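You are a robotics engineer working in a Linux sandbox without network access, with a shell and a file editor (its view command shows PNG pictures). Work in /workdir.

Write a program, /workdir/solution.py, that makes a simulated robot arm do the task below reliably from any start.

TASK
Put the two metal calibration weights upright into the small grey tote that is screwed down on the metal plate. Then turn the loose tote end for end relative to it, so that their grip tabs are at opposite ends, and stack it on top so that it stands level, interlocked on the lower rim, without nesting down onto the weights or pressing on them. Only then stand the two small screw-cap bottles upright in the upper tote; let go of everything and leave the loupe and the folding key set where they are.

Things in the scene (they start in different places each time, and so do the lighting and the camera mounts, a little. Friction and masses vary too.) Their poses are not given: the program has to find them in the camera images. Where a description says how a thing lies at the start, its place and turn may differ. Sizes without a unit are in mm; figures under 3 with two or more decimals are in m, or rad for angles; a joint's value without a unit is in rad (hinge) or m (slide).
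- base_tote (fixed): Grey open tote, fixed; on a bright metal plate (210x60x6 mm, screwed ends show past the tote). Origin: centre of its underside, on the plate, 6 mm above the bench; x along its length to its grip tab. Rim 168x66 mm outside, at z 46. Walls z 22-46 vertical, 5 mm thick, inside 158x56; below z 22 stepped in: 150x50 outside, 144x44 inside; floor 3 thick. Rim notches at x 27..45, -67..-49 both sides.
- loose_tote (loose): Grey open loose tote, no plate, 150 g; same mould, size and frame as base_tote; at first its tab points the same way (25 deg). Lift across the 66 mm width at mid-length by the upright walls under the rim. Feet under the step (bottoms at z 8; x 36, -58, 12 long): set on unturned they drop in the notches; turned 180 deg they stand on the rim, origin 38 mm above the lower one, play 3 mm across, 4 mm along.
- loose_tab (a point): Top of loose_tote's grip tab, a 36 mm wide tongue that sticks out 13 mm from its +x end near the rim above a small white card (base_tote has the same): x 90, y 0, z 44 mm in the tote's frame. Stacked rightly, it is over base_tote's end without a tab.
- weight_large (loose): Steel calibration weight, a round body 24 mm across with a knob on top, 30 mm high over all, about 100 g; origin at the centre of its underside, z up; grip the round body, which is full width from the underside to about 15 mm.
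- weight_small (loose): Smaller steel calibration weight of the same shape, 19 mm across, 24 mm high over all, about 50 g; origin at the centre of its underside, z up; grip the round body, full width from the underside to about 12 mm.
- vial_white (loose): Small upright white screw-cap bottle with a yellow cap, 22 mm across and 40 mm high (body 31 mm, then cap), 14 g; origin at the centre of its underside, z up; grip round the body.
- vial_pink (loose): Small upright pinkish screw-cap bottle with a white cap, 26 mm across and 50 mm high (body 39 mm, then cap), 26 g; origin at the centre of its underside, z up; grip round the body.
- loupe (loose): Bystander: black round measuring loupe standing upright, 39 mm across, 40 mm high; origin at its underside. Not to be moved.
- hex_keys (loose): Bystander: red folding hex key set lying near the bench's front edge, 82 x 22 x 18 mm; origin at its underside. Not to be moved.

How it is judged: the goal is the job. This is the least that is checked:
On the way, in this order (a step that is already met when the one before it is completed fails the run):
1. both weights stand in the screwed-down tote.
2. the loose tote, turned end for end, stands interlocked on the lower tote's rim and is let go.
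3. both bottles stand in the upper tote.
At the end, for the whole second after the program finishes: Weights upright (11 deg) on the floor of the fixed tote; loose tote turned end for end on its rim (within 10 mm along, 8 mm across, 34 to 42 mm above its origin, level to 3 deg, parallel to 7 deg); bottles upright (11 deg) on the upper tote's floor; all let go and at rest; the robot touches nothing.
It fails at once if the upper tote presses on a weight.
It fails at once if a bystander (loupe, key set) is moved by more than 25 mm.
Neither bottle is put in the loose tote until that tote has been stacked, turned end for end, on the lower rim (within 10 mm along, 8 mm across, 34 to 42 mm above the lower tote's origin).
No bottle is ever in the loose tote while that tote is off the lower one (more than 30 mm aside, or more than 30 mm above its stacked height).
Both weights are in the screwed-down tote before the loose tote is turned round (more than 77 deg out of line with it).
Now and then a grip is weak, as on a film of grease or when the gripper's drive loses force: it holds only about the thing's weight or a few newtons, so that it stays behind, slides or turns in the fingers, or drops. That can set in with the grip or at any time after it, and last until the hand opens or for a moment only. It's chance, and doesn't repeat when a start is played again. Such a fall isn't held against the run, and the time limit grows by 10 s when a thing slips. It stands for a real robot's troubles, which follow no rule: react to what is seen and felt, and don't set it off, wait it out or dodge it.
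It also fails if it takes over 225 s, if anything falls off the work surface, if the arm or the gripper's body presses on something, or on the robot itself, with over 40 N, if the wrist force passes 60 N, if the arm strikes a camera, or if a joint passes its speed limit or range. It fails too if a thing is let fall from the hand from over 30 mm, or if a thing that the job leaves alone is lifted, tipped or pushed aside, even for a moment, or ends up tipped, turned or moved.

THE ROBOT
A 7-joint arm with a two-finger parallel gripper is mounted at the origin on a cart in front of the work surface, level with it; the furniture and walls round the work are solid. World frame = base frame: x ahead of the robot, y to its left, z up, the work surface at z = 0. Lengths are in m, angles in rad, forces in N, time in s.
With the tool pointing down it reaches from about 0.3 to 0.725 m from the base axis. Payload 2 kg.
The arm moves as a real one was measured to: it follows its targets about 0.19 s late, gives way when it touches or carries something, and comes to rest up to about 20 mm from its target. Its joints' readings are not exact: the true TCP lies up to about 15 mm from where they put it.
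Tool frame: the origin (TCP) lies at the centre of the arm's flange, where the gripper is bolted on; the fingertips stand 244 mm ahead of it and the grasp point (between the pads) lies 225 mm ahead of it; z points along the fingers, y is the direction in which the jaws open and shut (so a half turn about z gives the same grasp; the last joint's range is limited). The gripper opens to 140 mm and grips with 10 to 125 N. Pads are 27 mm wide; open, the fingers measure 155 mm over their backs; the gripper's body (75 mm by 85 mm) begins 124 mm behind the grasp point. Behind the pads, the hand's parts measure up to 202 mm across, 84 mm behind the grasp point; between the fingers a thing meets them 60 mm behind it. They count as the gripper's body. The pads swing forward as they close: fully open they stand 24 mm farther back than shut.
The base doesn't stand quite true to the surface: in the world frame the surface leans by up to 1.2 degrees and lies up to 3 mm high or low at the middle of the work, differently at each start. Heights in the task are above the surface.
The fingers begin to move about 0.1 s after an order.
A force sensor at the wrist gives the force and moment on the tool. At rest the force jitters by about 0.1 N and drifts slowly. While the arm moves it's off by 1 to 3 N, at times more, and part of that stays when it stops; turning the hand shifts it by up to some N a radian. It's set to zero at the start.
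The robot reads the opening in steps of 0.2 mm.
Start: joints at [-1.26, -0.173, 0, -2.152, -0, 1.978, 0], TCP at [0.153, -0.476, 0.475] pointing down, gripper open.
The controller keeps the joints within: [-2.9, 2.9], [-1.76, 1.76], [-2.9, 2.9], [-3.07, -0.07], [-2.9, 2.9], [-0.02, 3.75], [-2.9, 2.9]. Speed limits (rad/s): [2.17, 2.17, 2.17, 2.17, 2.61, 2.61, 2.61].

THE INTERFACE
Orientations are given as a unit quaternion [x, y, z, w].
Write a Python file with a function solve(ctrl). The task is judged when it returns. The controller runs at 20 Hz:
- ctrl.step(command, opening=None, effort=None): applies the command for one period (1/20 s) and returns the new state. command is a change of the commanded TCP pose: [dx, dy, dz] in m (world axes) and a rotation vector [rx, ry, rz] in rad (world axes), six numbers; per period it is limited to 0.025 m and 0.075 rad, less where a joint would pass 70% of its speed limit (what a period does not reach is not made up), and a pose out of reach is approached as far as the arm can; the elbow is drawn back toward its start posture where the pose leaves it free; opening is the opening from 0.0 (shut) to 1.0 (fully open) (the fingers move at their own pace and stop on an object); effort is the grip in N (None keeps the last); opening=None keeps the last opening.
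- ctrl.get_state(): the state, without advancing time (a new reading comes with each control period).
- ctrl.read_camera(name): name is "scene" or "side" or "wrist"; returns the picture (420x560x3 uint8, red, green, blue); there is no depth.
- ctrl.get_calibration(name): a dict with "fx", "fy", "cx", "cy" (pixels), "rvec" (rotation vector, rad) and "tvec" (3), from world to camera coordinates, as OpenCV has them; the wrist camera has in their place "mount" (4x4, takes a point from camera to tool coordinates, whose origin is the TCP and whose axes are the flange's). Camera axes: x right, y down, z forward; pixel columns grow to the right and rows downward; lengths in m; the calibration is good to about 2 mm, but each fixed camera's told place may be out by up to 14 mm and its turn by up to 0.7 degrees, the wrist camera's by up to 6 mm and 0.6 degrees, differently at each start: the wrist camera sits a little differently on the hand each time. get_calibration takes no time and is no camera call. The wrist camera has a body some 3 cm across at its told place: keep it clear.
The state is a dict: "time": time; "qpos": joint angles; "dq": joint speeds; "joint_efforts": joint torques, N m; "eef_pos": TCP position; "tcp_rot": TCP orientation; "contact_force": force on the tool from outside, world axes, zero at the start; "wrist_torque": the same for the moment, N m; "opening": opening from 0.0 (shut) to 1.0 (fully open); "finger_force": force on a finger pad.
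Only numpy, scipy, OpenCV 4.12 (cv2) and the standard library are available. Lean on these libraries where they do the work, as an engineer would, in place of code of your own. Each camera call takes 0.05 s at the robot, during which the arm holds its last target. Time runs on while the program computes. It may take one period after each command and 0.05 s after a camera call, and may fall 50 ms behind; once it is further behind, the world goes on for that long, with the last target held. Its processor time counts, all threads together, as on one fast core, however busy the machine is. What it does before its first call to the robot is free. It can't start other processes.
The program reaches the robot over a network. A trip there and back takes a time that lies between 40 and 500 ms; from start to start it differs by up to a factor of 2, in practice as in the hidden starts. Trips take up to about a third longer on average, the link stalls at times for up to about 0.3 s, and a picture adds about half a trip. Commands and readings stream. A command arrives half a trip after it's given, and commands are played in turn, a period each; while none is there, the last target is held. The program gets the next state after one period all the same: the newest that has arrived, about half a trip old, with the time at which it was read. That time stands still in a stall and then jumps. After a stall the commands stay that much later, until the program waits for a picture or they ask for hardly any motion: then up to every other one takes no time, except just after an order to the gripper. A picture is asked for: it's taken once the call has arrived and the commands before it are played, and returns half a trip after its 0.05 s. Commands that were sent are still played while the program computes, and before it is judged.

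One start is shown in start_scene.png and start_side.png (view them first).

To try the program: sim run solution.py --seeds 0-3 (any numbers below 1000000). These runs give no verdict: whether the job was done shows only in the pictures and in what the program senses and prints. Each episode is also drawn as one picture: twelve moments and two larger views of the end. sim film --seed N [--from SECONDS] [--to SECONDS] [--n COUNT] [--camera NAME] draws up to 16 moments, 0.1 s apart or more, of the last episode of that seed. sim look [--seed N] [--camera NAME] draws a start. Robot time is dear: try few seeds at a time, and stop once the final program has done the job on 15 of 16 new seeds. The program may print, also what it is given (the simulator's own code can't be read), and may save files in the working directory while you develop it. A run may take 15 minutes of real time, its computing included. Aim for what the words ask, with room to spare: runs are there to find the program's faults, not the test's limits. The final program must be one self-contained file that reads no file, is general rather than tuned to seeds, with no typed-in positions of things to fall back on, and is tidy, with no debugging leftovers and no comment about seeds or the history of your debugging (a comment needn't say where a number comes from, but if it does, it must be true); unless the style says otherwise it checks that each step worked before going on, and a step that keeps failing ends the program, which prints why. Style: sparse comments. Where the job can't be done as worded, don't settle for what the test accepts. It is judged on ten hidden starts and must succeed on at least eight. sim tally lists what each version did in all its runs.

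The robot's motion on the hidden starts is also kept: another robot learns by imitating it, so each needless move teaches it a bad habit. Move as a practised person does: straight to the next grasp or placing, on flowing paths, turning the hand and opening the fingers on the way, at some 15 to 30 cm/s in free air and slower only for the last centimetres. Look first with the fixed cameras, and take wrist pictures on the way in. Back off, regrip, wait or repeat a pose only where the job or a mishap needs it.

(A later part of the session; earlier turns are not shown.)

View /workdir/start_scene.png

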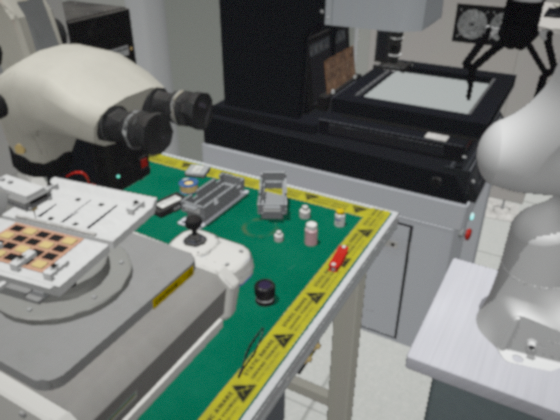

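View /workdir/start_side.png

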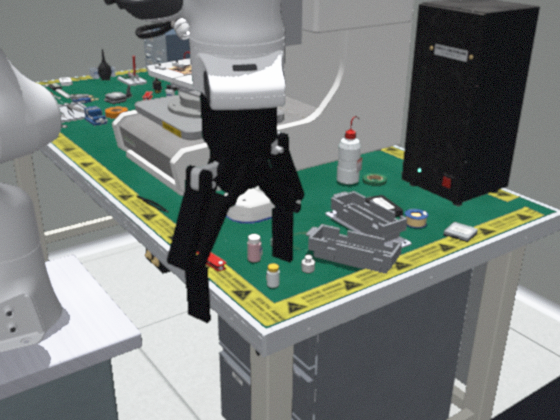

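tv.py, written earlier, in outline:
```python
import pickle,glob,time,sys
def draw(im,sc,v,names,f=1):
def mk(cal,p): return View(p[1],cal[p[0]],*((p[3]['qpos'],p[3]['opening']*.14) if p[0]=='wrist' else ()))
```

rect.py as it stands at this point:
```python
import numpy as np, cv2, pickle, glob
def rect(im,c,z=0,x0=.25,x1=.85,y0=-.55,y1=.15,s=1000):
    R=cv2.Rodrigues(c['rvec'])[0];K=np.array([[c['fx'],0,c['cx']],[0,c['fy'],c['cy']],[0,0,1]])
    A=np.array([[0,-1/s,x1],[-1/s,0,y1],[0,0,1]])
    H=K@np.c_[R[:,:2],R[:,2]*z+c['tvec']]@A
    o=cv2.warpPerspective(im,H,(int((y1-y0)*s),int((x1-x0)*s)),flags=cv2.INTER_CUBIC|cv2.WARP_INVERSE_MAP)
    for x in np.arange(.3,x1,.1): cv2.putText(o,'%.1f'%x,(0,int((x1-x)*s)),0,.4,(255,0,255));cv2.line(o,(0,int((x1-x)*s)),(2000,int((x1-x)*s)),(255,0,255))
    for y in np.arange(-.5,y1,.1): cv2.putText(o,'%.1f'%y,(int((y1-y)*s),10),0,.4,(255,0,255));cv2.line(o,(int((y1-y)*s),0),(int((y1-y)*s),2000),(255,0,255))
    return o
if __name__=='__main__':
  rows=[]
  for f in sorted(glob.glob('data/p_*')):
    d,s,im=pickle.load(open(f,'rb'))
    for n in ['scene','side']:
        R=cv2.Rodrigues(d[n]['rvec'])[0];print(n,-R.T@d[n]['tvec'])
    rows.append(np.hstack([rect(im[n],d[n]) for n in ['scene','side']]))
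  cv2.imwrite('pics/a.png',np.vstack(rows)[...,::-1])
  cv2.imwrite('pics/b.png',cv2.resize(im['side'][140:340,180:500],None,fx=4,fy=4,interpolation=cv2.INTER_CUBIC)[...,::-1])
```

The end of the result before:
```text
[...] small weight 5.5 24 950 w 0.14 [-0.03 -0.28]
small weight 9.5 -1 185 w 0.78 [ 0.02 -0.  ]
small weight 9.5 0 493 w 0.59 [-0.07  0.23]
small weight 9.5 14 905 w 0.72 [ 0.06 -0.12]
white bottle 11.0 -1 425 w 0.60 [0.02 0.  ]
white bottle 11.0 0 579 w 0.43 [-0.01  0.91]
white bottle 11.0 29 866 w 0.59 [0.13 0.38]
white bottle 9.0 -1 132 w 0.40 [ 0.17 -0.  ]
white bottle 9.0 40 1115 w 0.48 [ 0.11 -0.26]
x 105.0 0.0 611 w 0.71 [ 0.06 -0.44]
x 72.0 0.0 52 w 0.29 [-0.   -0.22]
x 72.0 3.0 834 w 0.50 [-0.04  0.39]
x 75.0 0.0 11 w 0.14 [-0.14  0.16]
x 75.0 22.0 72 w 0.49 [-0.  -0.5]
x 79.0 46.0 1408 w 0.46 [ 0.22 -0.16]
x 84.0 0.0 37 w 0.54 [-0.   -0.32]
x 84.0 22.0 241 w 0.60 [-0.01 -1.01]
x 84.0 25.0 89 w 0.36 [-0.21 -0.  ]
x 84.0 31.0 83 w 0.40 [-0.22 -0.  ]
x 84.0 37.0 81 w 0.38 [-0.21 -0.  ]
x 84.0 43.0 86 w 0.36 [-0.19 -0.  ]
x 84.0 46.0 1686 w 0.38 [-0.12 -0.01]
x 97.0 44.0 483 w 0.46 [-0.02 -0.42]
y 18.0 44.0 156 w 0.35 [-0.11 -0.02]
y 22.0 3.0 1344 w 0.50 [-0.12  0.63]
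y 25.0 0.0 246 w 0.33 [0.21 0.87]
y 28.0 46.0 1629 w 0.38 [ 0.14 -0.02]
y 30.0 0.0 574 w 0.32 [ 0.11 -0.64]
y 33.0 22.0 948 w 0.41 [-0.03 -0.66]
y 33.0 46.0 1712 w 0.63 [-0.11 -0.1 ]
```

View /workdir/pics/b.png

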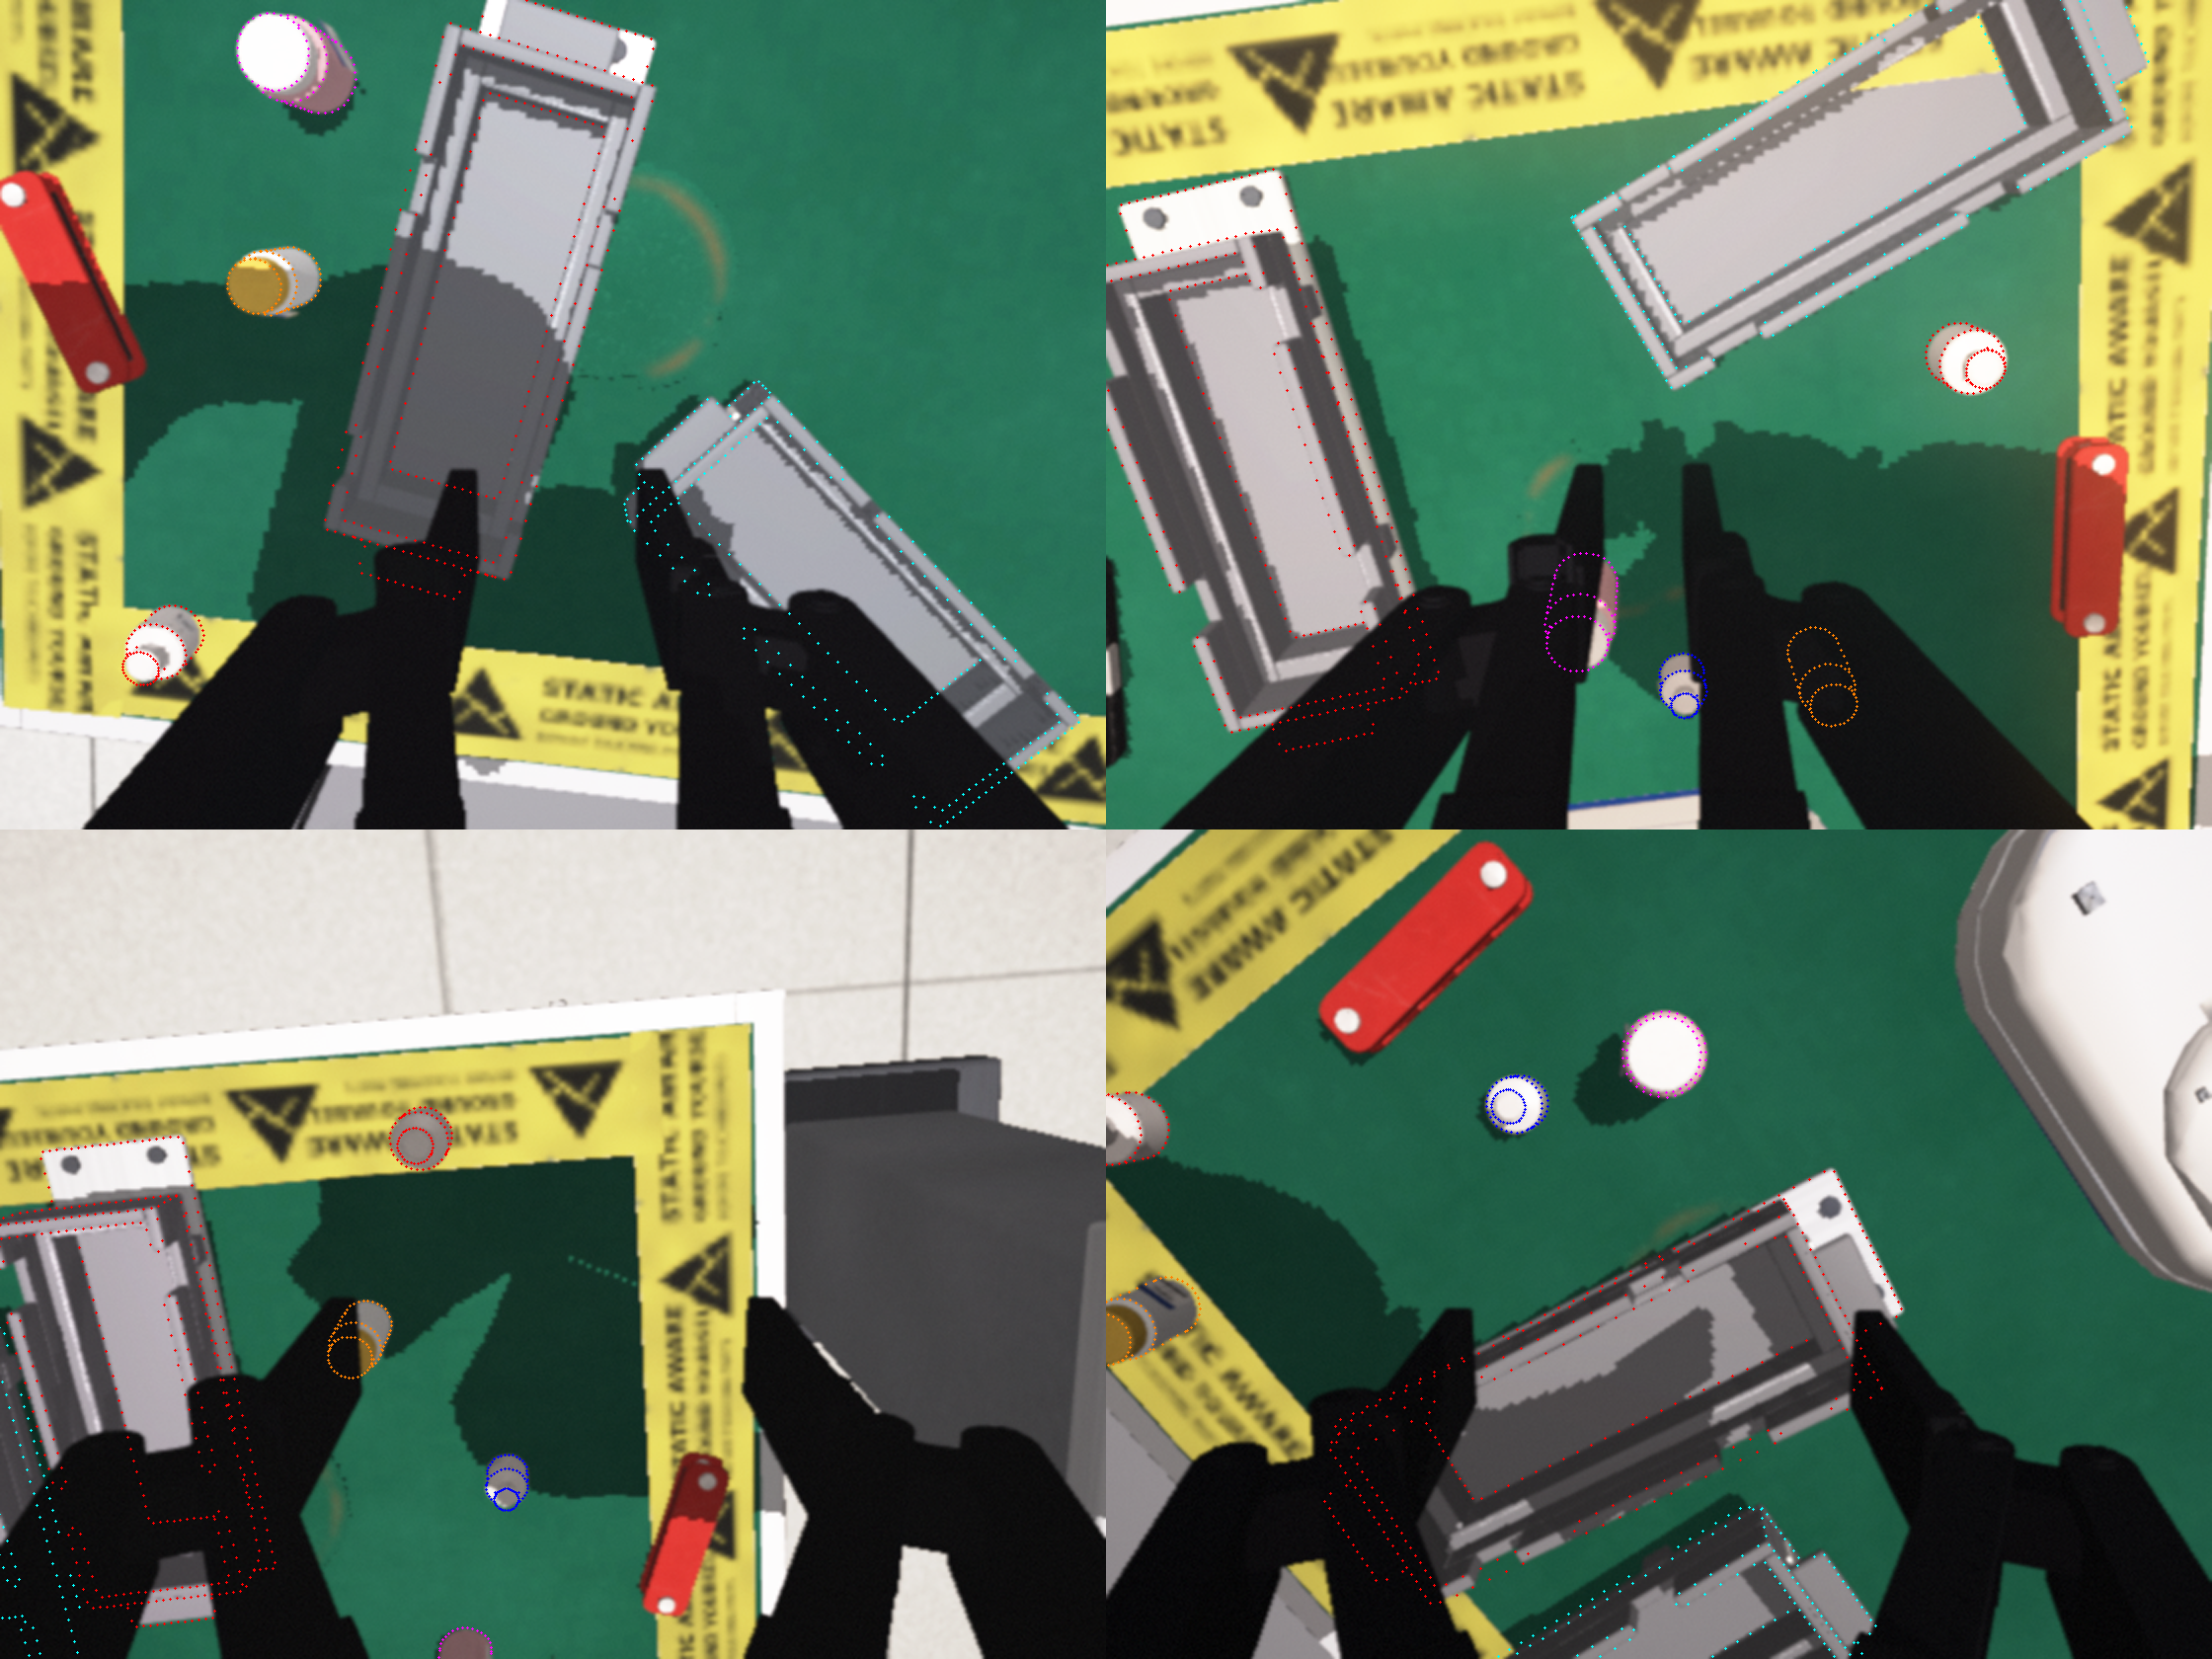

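```bash
cd /workdir; cat > tv3.py <<'E'
from tv import *
O=[]
for f in sorted(glob.glob('data/e_*'))[2:]:
    cal,pics,sc,v,names=start(f)
    V=[mk(cal,p) for p in pics[2:] if p[0]=='wrist']; IM=[p[1] for p in pics[2:] if p[0]=='wrist']
    for ps in range(2):
      for v in V:
        sc.see_fingers(v)
        for n in names: sc.see(v,n)
    for k,v in enumerate(V):
        o=[]
        for n in TOTES:
            T=sc.camera(v)@sc.pose(n);xi,cov,sh=fit_edges(v,SHAPES[n],T,np.diag(np.array([.002,.002,.002,.004,.004,.01])**2))
            o+=[n,'%.2f'%sh,xi*1000]
            if n==BASE and k in(2,8,9):
                im=cv2.resize(IM[k],None,fx=3,fy=3,interpolation=cv2.INTER_CUBIC);T=T@twist(xi)
                for u in v.project(T,SHAPES[n].edges(inv(T)[:3,3])[0]): cv2.circle(im,tuple(np.round((u+.5)*3-.5).astype(int)),1,(255,0,0),-1)
                c=(v.project(T,UP*.03)*3).astype(int);O.append(cv2.getRectSubPix(im,(900,650),tuple(c.astype(float))))
        print(k,*o)
cv2.imwrite('pics/b.png',np.vstack([np.hstack(O[i:i+2]) for i in (0,2,4)])[...,::-1])
E
export OMP_NUM_THREADS=1 OPENBLAS_NUM_THREADS=1; python3 tv3.py
```

View /workdir/pics/b.png

```text
data/e_1799219659633.pkl 2 4 t [0.04 0.23 0.28] mount [0.   0.07 4.5  3.79 2.37 1.68] [np.float64(0.59), np.float64(0.58), np.float64(0.46), np.float64(0.5), np.float64(0.54), np.float64(0.56)]
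0 base tote 0.59 [0.1  0.1  0.49 0.03 0.89 0.84] loose tote 0.60 [ 0.11 -0.43 -0.8  -2.06  0.26  1.21]
1 base tote 0.46 [-0.19  0.52  0.27  2.16  0.27  2.08] loose tote 0.56 [ 0.03 -0.06 -0.58 -0.39 -0.2  -0.25]
2 base tote 0.46 [-0.01 -0.19 -0.17 -0.06  2.24 -0.86] loose tote 0.49 [ 0.14 -0.44 -0.78 -1.75  0.04  1.  ]
3 base tote 0.35 [-0.92 -0.59 -0.4  -1.32 -0.5  -3.14] loose tote 0.00 [0. 0. 0. 0. 0. 0.]
4 base tote 0.00 [0. 0. 0. 0. 0. 0.] loose tote 0.00 [0. 0. 0. 0. 0. 0.]
5 base tote 0.38 [ 0.21 -0.41 -0.23  0.32  1.05 -0.65] loose tote 0.48 [ 0.18 -0.2   0.33 -1.24  0.41 -0.89]
6 base tote 0.38 [-0.04 -0.13 -0.25 -0.17  1.47 -0.49] loose tote 0.41 [-0.17  0.1   0.25 -1.48  0.69 -2.48]
7 base tote 0.50 [-0.05 -0.08  0.11 -0.22 -0.38 -1.51] loose tote 0.48 [-0.42  0.16  0.47 -1.26  2.08 -1.27]
8 base tote 0.44 [-0.1  -0.11  0.07 -2.46 -0.14  0.47] loose tote 0.48 [ 0.33 -0.21 -0.42 -2.48  1.88 -1.45]
9 base tote 0.56 [-0.54 -0.23 -0.71 -0.4   2.21 -2.64] loose tote 0.10 [ 0.37  2.68 -1.6  -0.04  0.21  1.42]
10 base tote 0.29 [ 0.15 -0.67 -0.79 -1.18  0.19  1.91] loose tote 0.00 [0. 0. 0. 0. 0. 0.]
11 base tote 0.52 [ 0.62 -0.09 -0.15 -0.16 -1.71  0.41] loose tote 0.46 [ 0.69 -0.66 -0.52 -2.01  1.33  0.83]
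12 base tote 0.40 [ 0.4   0.75  0.66  0.97 -1.43  0.26] loose tote 0.20 [-0.38 -1.03 -0.01 -0.57  0.6   2.66]
13 base tote 0.49 [-0.01 -1.03 -1.26 -1.97  0.2  -2.37] loose tote 0.23 [ 0.16 -0.23 -0.13 -0.49 -0.04 -0.39]
14 base tote 0.32 [ 0.38 -1.06 -0.94 -0.41  0.04  0.37] loose tote 0.00 [0. 0. 0. 0. 0. 0.]
15 base tote 0.35 [ 0.44 -1.34 -1.34 -0.72  0.11  0.46] loose tote 0.00 [0. 0. 0. 0. 0. 0.]
data/e_1799219661572.pkl 2 4 t [0.03 0.2  0.29] mount [-0.73 -3.56 -0.03  3.15 -1.17 -5.62] [np.float64(0.56), np.float64(0.57), np.float64(0.43), np.float64(0.5), np.float64(0.49), np.float64(0.71)]
0 base tote 0.55 [ 0.   -0.05  0.06 -0.38  1.1   1.44] loose tote 0.57 [ 0.13  0.02 -0.3  -0.63  0.55  0.51]
1 base tote 0.50 [ 0.26 -0.07  0.12 -0.53 -2.6  -0.94] loose tote 0.63 [-0.05  0.41  0.56  0.52  0.18 -0.27]
2 base tote 0.48 [-0.06 -0.01  0.45 -0.62 -3.79  0.4 ] loose tote 0.56 [0.49 0.34 0.59 0.83 0.78 0.45]
3 base tote 0.42 [ 0.19  0.29 -0.63  0.41  3.14  2.31] loose tote 0.58 [-0.36 -0.37  0.21  0.55 -0.54 -0.05]
4 base tote 0.50 [ 0.04 -0.01 -0.58  1.6   3.36  1.42] loose tote 0.49 [-0.08 -0.04 -0.13  1.5  -0.58  0.78]
5 base tote 0.46 [-0.22  0.07  0.4  -0.01 -0.64 -0.79] loose tote 0.60 [ 0.08  0.14  0.43  0.54  1.26 -1.21]
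6 base tote 0.46 [-0.19  0.22  0.12  1.06 -2.42  1.43] loose tote 0.51 [0.24 0.15 0.34 1.08 0.93 0.58]
7 base tote 0.57 [ 0.12  0.32 -0.29 -0.07  1.67  0.8 ] loose tote 0.50 [-0.3  -0.28 -0.29 -1.43 -0.13 -0.56]
8 base tote 0.52 [ 0.05 -0.32  0.73 -1.77  0.13 -0.23] loose tote 0.46 [-0.08 -0.16 -0.15 -1.66  0.42 -1.33]
9 base tote 0.53 [-0.43  0.35 -0.22  1.08 -1.22 -0.97] loose tote 0.56 [ 0.21 -0.14 -0.04 -1.91  0.76 -2.11]
10 base tote 0.57 [-0.48  0.01  0.45  0.22 -2.85 -0.2 ] loose tote 0.38 [ 0.45 -1.02 -0.08 -1.5   0.61  7.85]
11 base tote 0.52 [ 0.76 -0.14  0.3  -0.9  -0.29 -1.32] loose tote 0.45 [-0.73  0.35  0.57 -1.95  0.02 -0.04]
12 base tote 0.43 [ 0.07 -0.64  0.58 -0.84 -1.55 -0.96] loose tote 0.00 [0. 0. 0. 0. 0. 0.]
13 base tote 0.49 [-0.54 -0.43  0.59 -0.64  0.56 -0.54] loose tote 0.51 [ 0.68 -0.18 -0.14 -0.16  0.19 -1.33]
14 base tote 0.40 [-0.26 -0.55  0.06 -0.54  1.33 -2.86] loose tote 0.08 [ 0.54 -0.87  0.59  0.01  0.05 -1.56]
15 base tote 0.48 [-0.3  -0.6   0.25 -1.26  1.06 -1.7 ] loose tote 0.18 [ 0.89 -0.19 -0.26 -0.02 -0.03 -2.96]
```

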